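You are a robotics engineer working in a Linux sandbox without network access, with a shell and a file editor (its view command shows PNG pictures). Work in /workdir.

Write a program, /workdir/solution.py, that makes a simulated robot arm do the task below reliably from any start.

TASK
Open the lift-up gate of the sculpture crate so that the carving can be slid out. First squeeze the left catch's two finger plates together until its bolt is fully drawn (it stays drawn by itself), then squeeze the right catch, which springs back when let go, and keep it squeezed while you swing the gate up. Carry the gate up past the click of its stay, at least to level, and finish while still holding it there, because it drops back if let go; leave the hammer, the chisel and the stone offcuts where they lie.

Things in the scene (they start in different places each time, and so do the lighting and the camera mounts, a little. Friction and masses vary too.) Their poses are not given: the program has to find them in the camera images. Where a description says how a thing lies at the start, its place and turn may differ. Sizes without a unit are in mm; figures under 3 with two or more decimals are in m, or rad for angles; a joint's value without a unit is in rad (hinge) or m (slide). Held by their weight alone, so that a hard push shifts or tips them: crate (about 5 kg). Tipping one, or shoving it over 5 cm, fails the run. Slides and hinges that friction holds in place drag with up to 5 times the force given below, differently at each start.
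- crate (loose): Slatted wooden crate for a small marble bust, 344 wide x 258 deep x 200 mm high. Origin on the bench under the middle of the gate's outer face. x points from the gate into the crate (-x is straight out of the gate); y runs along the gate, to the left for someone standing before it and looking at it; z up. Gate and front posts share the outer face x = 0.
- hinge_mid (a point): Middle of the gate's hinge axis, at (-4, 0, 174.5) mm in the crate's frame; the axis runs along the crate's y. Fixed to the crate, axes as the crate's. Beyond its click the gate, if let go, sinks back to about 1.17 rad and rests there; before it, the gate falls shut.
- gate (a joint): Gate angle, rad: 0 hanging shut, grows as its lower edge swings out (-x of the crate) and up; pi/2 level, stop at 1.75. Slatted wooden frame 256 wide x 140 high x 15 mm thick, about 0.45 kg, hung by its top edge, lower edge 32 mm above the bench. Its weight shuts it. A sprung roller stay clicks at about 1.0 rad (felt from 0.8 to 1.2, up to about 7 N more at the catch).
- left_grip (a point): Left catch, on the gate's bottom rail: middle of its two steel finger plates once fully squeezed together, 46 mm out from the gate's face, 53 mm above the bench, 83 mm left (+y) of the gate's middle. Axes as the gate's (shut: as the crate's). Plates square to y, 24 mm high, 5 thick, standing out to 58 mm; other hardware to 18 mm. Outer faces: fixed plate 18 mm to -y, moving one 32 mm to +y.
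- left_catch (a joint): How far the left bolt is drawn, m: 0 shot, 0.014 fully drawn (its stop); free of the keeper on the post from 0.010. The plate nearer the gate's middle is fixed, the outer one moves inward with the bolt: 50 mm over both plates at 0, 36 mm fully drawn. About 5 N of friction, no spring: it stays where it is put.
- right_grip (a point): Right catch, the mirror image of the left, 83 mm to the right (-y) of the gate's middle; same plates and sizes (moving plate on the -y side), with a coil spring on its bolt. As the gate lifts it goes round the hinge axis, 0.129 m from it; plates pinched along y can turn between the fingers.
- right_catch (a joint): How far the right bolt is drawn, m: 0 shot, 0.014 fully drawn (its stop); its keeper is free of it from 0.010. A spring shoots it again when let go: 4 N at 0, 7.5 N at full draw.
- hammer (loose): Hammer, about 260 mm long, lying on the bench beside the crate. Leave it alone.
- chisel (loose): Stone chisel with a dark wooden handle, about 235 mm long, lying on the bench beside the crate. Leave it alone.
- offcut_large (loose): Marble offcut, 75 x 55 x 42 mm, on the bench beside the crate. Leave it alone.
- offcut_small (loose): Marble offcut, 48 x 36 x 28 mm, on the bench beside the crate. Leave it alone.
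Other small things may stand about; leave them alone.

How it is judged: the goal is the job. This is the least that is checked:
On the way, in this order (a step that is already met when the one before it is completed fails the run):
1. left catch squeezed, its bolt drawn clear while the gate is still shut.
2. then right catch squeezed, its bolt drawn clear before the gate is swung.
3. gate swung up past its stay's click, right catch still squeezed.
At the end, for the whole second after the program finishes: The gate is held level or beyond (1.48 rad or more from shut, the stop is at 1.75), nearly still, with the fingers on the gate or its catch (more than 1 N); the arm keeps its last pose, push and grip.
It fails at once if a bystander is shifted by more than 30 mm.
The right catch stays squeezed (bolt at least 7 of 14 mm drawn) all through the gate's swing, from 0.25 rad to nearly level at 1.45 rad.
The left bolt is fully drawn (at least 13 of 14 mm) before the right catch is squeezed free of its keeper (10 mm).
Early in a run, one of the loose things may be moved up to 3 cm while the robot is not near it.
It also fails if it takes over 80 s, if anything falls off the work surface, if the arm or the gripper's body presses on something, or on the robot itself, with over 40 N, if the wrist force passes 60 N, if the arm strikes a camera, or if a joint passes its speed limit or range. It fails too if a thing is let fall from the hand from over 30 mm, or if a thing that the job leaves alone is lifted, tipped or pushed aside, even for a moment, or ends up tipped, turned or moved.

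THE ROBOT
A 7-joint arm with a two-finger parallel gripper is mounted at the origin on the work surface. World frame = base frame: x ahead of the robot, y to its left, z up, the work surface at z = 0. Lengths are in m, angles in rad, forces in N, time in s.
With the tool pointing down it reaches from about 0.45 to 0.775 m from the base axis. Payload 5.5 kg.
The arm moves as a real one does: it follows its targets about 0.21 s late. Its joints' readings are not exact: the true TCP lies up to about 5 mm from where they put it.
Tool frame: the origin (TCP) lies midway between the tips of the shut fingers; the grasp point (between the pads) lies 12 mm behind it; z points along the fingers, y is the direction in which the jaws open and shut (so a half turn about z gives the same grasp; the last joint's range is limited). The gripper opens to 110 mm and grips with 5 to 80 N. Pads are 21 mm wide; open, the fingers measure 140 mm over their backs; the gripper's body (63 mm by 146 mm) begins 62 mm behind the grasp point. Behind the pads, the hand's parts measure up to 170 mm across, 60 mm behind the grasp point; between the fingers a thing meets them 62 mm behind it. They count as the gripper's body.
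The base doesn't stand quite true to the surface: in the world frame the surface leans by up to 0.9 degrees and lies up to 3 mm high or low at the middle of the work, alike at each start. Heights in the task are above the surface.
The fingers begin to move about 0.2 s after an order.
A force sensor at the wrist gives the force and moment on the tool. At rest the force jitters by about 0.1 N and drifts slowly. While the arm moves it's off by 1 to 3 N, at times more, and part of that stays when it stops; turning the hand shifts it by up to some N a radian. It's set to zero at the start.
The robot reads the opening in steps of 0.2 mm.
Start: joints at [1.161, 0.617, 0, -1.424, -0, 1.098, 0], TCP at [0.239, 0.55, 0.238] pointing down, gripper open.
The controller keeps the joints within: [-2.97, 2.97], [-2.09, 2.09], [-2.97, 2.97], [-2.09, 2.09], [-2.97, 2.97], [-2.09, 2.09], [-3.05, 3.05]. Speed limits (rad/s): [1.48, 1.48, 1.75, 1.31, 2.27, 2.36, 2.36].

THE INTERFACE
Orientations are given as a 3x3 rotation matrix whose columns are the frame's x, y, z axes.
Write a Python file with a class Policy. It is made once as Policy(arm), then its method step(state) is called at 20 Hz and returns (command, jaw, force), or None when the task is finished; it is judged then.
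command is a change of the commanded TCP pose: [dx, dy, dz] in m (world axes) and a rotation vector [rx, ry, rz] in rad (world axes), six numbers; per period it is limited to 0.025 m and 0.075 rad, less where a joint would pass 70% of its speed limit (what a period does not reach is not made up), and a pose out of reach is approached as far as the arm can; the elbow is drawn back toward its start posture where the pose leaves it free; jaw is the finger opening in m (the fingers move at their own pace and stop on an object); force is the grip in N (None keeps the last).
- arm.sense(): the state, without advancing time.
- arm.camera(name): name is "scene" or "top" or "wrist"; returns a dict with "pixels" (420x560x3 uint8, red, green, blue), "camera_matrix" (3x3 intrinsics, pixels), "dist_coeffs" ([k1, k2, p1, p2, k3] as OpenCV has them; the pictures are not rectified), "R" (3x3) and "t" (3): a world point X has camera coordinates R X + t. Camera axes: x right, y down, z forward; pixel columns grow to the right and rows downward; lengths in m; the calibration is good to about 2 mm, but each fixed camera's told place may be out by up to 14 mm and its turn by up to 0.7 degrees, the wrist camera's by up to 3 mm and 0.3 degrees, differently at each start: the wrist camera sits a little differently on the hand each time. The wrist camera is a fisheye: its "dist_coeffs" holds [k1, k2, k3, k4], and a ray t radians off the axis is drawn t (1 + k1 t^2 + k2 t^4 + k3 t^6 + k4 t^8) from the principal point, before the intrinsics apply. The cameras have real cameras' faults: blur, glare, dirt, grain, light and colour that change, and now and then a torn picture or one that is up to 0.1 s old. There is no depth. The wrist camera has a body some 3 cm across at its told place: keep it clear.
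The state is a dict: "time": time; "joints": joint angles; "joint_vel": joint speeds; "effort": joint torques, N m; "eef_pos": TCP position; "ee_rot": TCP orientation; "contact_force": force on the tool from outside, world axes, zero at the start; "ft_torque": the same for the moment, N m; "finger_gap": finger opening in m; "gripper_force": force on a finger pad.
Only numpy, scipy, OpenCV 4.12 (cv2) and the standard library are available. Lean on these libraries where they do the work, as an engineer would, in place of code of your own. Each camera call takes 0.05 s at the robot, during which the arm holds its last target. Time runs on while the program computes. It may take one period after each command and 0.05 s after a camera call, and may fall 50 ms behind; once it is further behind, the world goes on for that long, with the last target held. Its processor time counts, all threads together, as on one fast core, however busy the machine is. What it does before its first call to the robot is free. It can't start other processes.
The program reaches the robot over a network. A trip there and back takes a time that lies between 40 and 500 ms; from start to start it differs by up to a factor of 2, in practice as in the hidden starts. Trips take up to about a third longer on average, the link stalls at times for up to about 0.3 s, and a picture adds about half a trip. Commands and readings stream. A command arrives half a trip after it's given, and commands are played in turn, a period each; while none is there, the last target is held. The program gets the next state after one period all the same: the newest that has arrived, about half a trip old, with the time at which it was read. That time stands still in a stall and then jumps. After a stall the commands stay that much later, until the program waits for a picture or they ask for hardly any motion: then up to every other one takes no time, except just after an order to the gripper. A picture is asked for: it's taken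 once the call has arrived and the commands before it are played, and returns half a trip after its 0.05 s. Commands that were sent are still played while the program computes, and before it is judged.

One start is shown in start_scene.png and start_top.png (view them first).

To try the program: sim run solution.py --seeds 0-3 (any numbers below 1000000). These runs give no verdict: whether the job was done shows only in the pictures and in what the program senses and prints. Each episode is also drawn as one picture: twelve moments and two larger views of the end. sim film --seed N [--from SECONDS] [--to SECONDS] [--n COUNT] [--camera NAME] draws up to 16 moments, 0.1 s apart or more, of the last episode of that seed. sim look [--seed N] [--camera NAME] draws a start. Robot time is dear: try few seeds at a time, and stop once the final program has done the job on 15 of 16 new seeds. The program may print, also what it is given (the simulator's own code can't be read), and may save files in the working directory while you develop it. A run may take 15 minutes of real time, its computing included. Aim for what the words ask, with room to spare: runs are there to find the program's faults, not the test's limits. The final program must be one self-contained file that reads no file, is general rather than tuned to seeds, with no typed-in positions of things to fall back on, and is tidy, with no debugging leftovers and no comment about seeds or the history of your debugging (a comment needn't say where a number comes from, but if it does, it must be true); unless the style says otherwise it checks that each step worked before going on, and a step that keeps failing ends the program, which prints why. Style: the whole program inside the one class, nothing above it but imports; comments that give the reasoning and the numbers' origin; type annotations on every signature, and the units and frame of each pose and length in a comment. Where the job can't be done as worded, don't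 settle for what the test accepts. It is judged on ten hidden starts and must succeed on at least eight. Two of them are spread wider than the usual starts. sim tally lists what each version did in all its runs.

View /workdir/start_scene.png

View /workdir/start_top.png

```bash
cd /workdir; ls -la; sim --help; sim run --help; sim look --help; sim film --help; nproc; python3 -V
```

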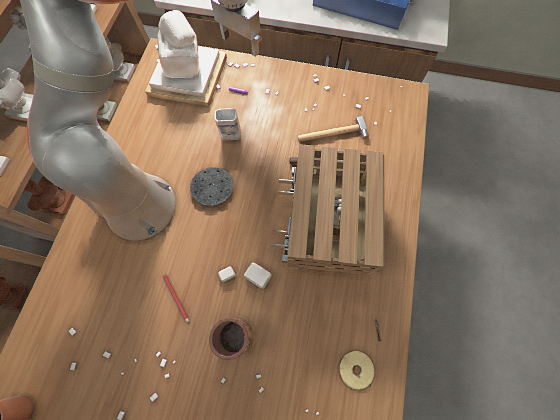

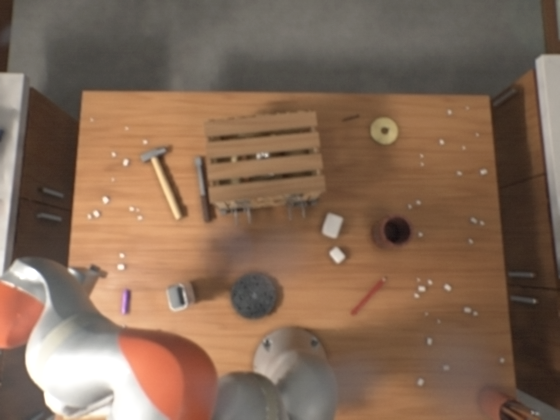

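```text
total 628
drwxr-xr-x  3 agent agent   4096 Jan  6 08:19 .
drwxr-xr-x 23 root  root    4096 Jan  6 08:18 ..
drwxr-xr-x  2 agent agent   4096 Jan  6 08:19 pics
-rw-r--r--  1 agent agent 380592 Jan  1  1970 start_scene.png
-rw-r--r--  1 agent agent 248528 Jan  1  1970 start_top.png
usage: sim [-h] {run,look,film,tally} ...

positional arguments:
  {run,look,film,tally}

options:
  -h, --help            show this help message and exit
usage: sim run [-h] [--seeds SEEDS] [--film] program

positional arguments:
  program

options:
  -h, --help     show this help message and exit
  --seeds SEEDS
  --film
usage: sim look [-h] [--seed SEED] [--camera CAMERA]

options:
  -h, --help       show this help message and exit
  --seed SEED
  --camera CAMERA
usage: sim film [-h] [--seed SEED] [--from START] [--to STOP] [--n N]
                [--camera CAMERA]

options:
  -h, --help       show this help message and exit
  --seed SEED
  --from START
  --to STOP
  --n N
  --camera CAMERA
4
Python 3.13.15
```

```bash
cd /workdir; for s in 0 1 2 3 4 5; do sim look --seed $s --camera top; sim look --seed $s --camera scene; done; sim look --seed 0 --camera wrist; ls pics; python3 -c "import scipy, cv2, numpy; print(scipy.__version__, cv2.__version__, numpy.__version__)"; pip list 2>/dev/null
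```

```text
picture: /workdir/pics/look_1.png
picture: /workdir/pics/look_2.png
picture: /workdir/pics/look_3.png
picture: /workdir/pics/look_4.png
picture: /workdir/pics/look_5.png
picture: /workdir/pics/look_6.png
picture: /workdir/pics/look_7.png
picture: /workdir/pics/look_8.png
picture: /workdir/pics/look_9.png
picture: /workdir/pics/look_10.png
picture: /workdir/pics/look_11.png
picture: /workdir/pics/look_12.png
picture: /workdir/pics/look_13.png
look_1.png
look_10.png
look_11.png
look_12.png
look_13.png
look_2.png
look_3.png
look_4.png
look_5.png
look_6.png
look_7.png
look_8.png
look_9.png
1.16.1 4.12.0 2.3.5
```

```bash
cd /workdir; python3 -c "
import cv2,numpy as np
I=[cv2.imread(f'pics/look_{i}.png') for i in range(1,14)]
print([i.shape for i in I])
cv2.imwrite('m_top.png',np.vstack([np.hstack(I[0:6:2]),np.hstack(I[6:12:2])]))
cv2.imwrite('m_scene.png',np.vstack([np.hstack(I[1:6:2]),np.hstack(I[7:12:2])]))
"
```

View /workdir/m_top.png

View /workdir/m_scene.png

View /workdir/pics/look_13.png

```text
[(420, 560, 3), (420, 560, 3), (420, 560, 3), (420, 560, 3), (420, 560, 3), (420, 560, 3), (420, 560, 3), (420, 560, 3), (420, 560, 3), (420, 560, 3), (420, 560, 3), (420, 560, 3), (420, 560, 3)]
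```

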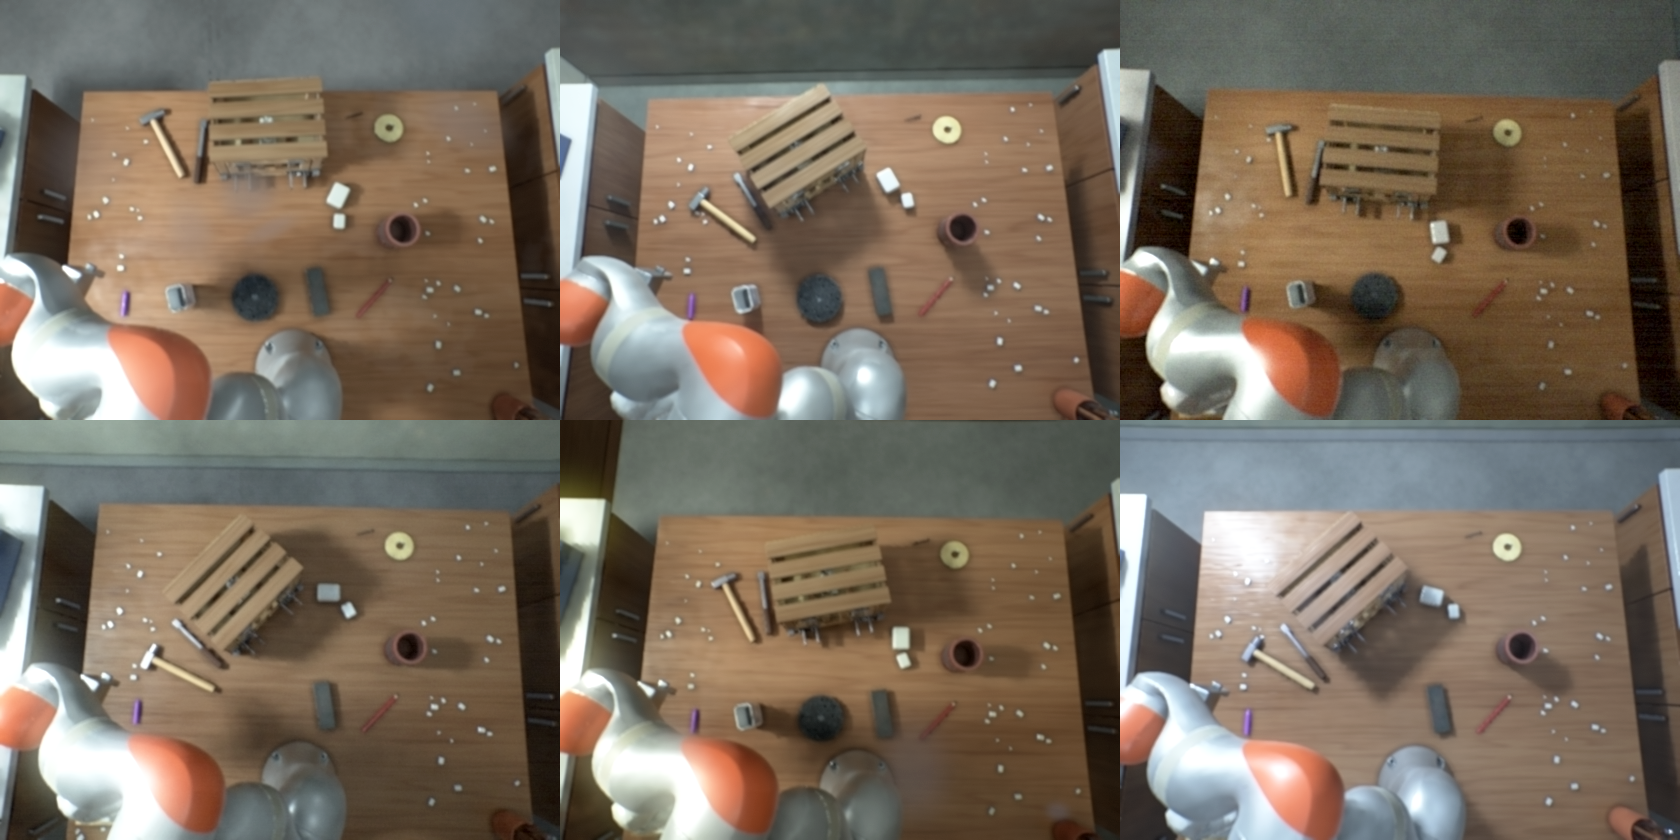

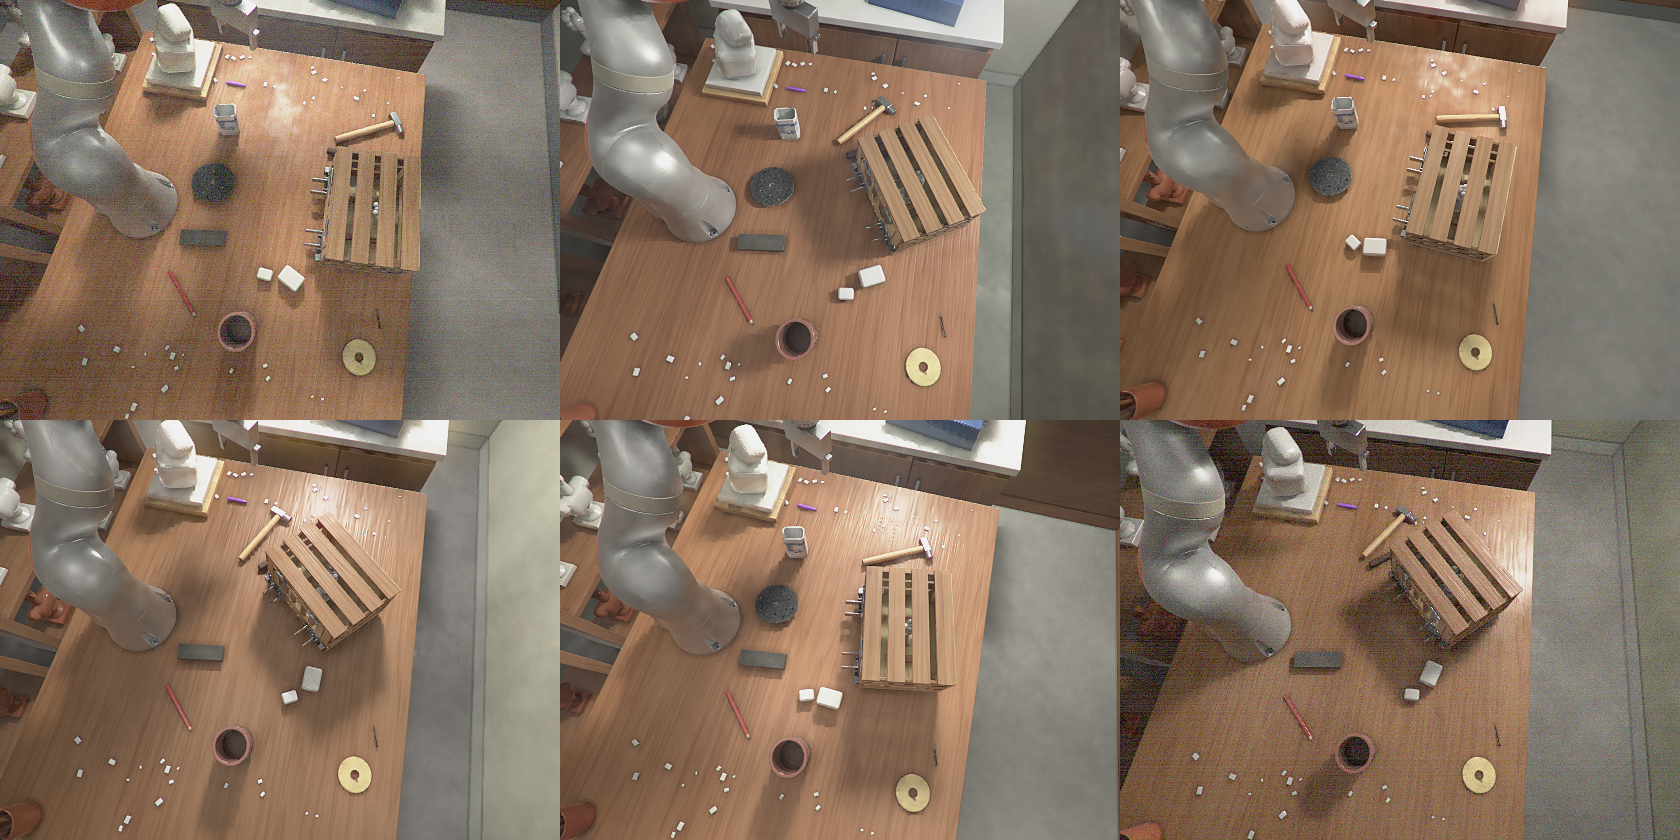

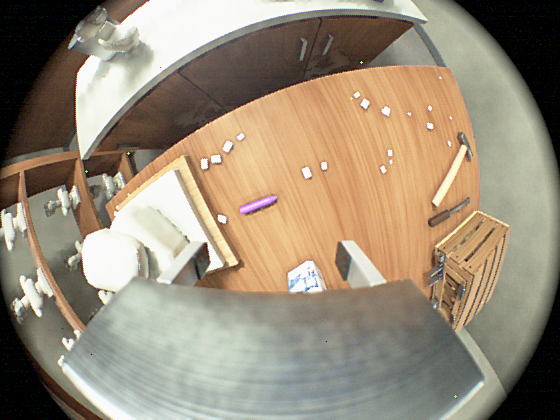

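```bash
cd /workdir; mkdir -p data; cat > probe0.py <<'E'
import numpy as np, pickle, time, os
class Policy:
    def __init__(s, arm):
        s.arm=arm
    def step(s, st):
        d={'st':st}
        for n in ('scene','top','wrist'):
            d[n]=s.arm.camera(n); print(n, s.arm.sense()['time'])
        k=len(os.listdir('/workdir/data'))
        pickle.dump(d,open(f'/workdir/data/s_{time.time_ns()}.pkl','wb'))
        print(k, st['time'])
        return None
E
sim run probe0.py --seeds 0-3; ls data; python3 -c "
import pickle,glob,numpy as np
np.set_printoptions(precision=4,suppress=True)
for f in sorted(glob.glob('data/*'))[:2]:
  d=pickle.load(open(f,'rb'));print(d['st'])
  for n in ('scene','top','wrist'):
    c=d[n];print(n,{k:v for k,v in c.items() if k!='pixels'}, -c['R'].T@c['t'])
  R=d['st']['ee_rot'];print(R.T@(-c['R'].T@c['t']-d['st']['eef_pos']), R.T@c['R'].T)
"
```

```text
seed 0: ran (2.1 s)
  peaks (forces smoothed over 0.04 s; joint_speed as a share of its limit): {'wrist_N': 0.03, 'joint_speed': 0.0}
  printed:
    scene 0.1917
    top 0.4583
    wrist 0.7333
    3 0.0
seed 1: ran (2.22 s)
  peaks (forces smoothed over 0.04 s; joint_speed as a share of its limit): {'wrist_N': 0.03, 'joint_speed': 0.0}
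  printed:
    scene 0.2167
    top 0.5333
    wrist 0.8333
    2 0.0
seed 2: ran (2.03 s)
  peaks (forces smoothed over 0.04 s; joint_speed as a share of its limit): {'wrist_N': 0.03, 'joint_speed': 0.0}
  printed:
    scene 0.175
    top 0.425
    wrist 0.675
    1 0.0
seed 3: ran (2.08 s)
  peaks (forces smoothed over 0.04 s; joint_speed as a share of its limit): {'wrist_N': 0.03, 'joint_speed': 0.0}
  printed:
    scene 0.2
    top 0.4583
    wrist 0.7167
    0 0.0
4 run
s_1799223720112588103.pkl
s_1799223720497492418.pkl
s_1799223720605510354.pkl
s_1799223720726078208.pkl
{'time': 0.0, 'joints': array([ 1.161 ,  0.6173, -0.    , -1.4244,  0.    ,  1.0983,  0.    ]), 'joint_vel': array([ 0.0004,  0.0005, -0.0004, -0.0007,  0.0003, -0.0008,  0.0001]), 'effort': array([  0.3698, -60.3212,  -0.4116,  24.6689,  -0.627 ,   0.0143,
         0.0157]), 'eef_pos': array([0.2391, 0.5503, 0.2375]), 'ee_rot': array([[-0.3984, -0.9172,  0.0006],
       [-0.9172,  0.3984,  0.0015],
       [-0.0016,  0.    , -1.    ]]), 'contact_force': array([0., 0., 0.]), 'ft_torque': array([-0.002 , -0.0028, -0.0043]), 'gripper_force': 0.0, 'finger_gap': 0.110594}
scene {'camera_matrix': array([[320.5563,   0.    , 281.67  ],
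       [  0.    , 320.6525, 203.8388],
       [  0.    ,   0.    ,   1.    ]]), 'dist_coeffs': array([-0.0326,  0.0369, -0.0002, -0.0002, -0.0128]), 'R': array([[ 0.9768,  0.2143,  0.0051],
       [ 0.2058, -0.9312, -0.301 ],
       [-0.0597,  0.295 , -0.9536]]), 't': array([-0.4938, -0.0254,  1.1192])} [ 0.5544 -0.248   1.0622]
top {'camera_matrix': array([[373.2633,   0.    , 279.5   ],
       [  0.    , 373.2633, 209.5   ],
       [  0.    ,   0.    ,   1.    ]]), 'dist_coeffs': array([-0.05,  0.06,  0.  ,  0.  ,  0.  ]), 'R': array([[ 0.0235, -0.9997,  0.0003],
       [-0.989 , -0.0233, -0.1458],
       [ 0.1457,  0.0032, -0.9893]]), 't': array([0.0536, 0.491 , 1.2207])} [0.3065 0.0611 1.2793]
wrist {'camera_matrix': array([[187.1712,   0.    , 279.0712],
       [  0.    , 187.4863, 213.595 ],
       [  0.    ,   0.    ,   1.    ]]), 'dist_coeffs': array([-0.0185, -0.0069,  0.0015, -0.0001]), 'R': array([[ 0.9171, -0.3986,  0.    ],
       [-0.3815, -0.8778,  0.2896],
       [-0.1154, -0.2656, -0.9571]]), 't': array([-0.0069,  0.5371,  0.5553])} [0.2754 0.6162 0.376 ]
[-0.0751 -0.0071 -0.1384] [[ 0.0002  0.9567  0.2911]
 [-1.      0.0002 -0.    ]
 [-0.0001 -0.2911  0.9567]]
{'time': 0.0, 'joints': array([ 1.161 ,  0.6173,  0.    , -1.4244, -0.    ,  1.0983,  0.    ]), 'joint_vel': array([ 0.0011,  0.0002,  0.0006, -0.001 ,  0.001 ,  0.0004,  0.0003]), 'effort': array([  0.3555, -60.3273,  -0.419 ,  24.6818,  -0.6267,   0.0061,
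        -0.0023]), 'eef_pos': array([0.2391, 0.5503, 0.2375]), 'ee_rot': array([[-0.3984, -0.9172,  0.0006],
       [-0.9172,  0.3984,  0.0014],
       [-0.0016, -0.    , -1.    ]]), 'contact_force': array([0., 0., 0.]), 'ft_torque': array([ 0.0008,  0.004 , -0.0022]), 'gripper_force': 0.0, 'finger_gap': 0.110594}
scene {'camera_matrix': array([[320.5563,   0.    , 281.67  ],
       [  0.    , 320.6525, 203.8388],
       [  0.    ,   0.    ,   1.    ]]), 'dist_coeffs': array([-0.0326,  0.0369, -0.0002, -0.0002, -0.0128]), 'R': array([[ 0.9801,  0.1983, -0.001 ],
       [ 0.1891, -0.9363, -0.296 ],
       [-0.0596,  0.2899, -0.9552]]), 't': array([-0.4941, -0.0101,  1.1136])} [ 0.5526 -0.2344  1.0603]
top {'camera_matrix': array([[373.2633,   0.    , 279.5   ],
       [  0.    , 373.2633, 209.5   ],
       [  0.    ,   0.    ,   1.    ]]), 'dist_coeffs': array([-0.05,  0.06,  0.  ,  0.  ,  0.  ]), 'R': array([[ 0.013 , -0.9995,  0.0281],
       [-0.9837, -0.0178, -0.1788],
       [ 0.1792, -0.0253, -0.9835]]), 't': array([0.0376, 0.5198, 1.208 ])} [0.2944 0.0774 1.2799]
wrist {'camera_matrix': array([[187.1712,   0.    , 279.0712],
       [  0.    , 187.4863, 213.595 ],
       [  0.    ,   0.    ,   1.    ]]), 'dist_coeffs': array([-0.0185, -0.0069,  0.0015, -0.0001]), 'R': array([[ 0.9171, -0.3986,  0.    ],
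       [-0.3815, -0.8778,  0.2896],
       [-0.1154, -0.2656, -0.9571]]), 't': array([-0.0069,  0.5371,  0.5553])} [0.2754 0.6162 0.376 ]
[-0.0751 -0.0071 -0.1384] [[ 0.0002  0.9567  0.2911]
 [-1.      0.0002  0.    ]
 [-0.     -0.2911  0.9567]]
```

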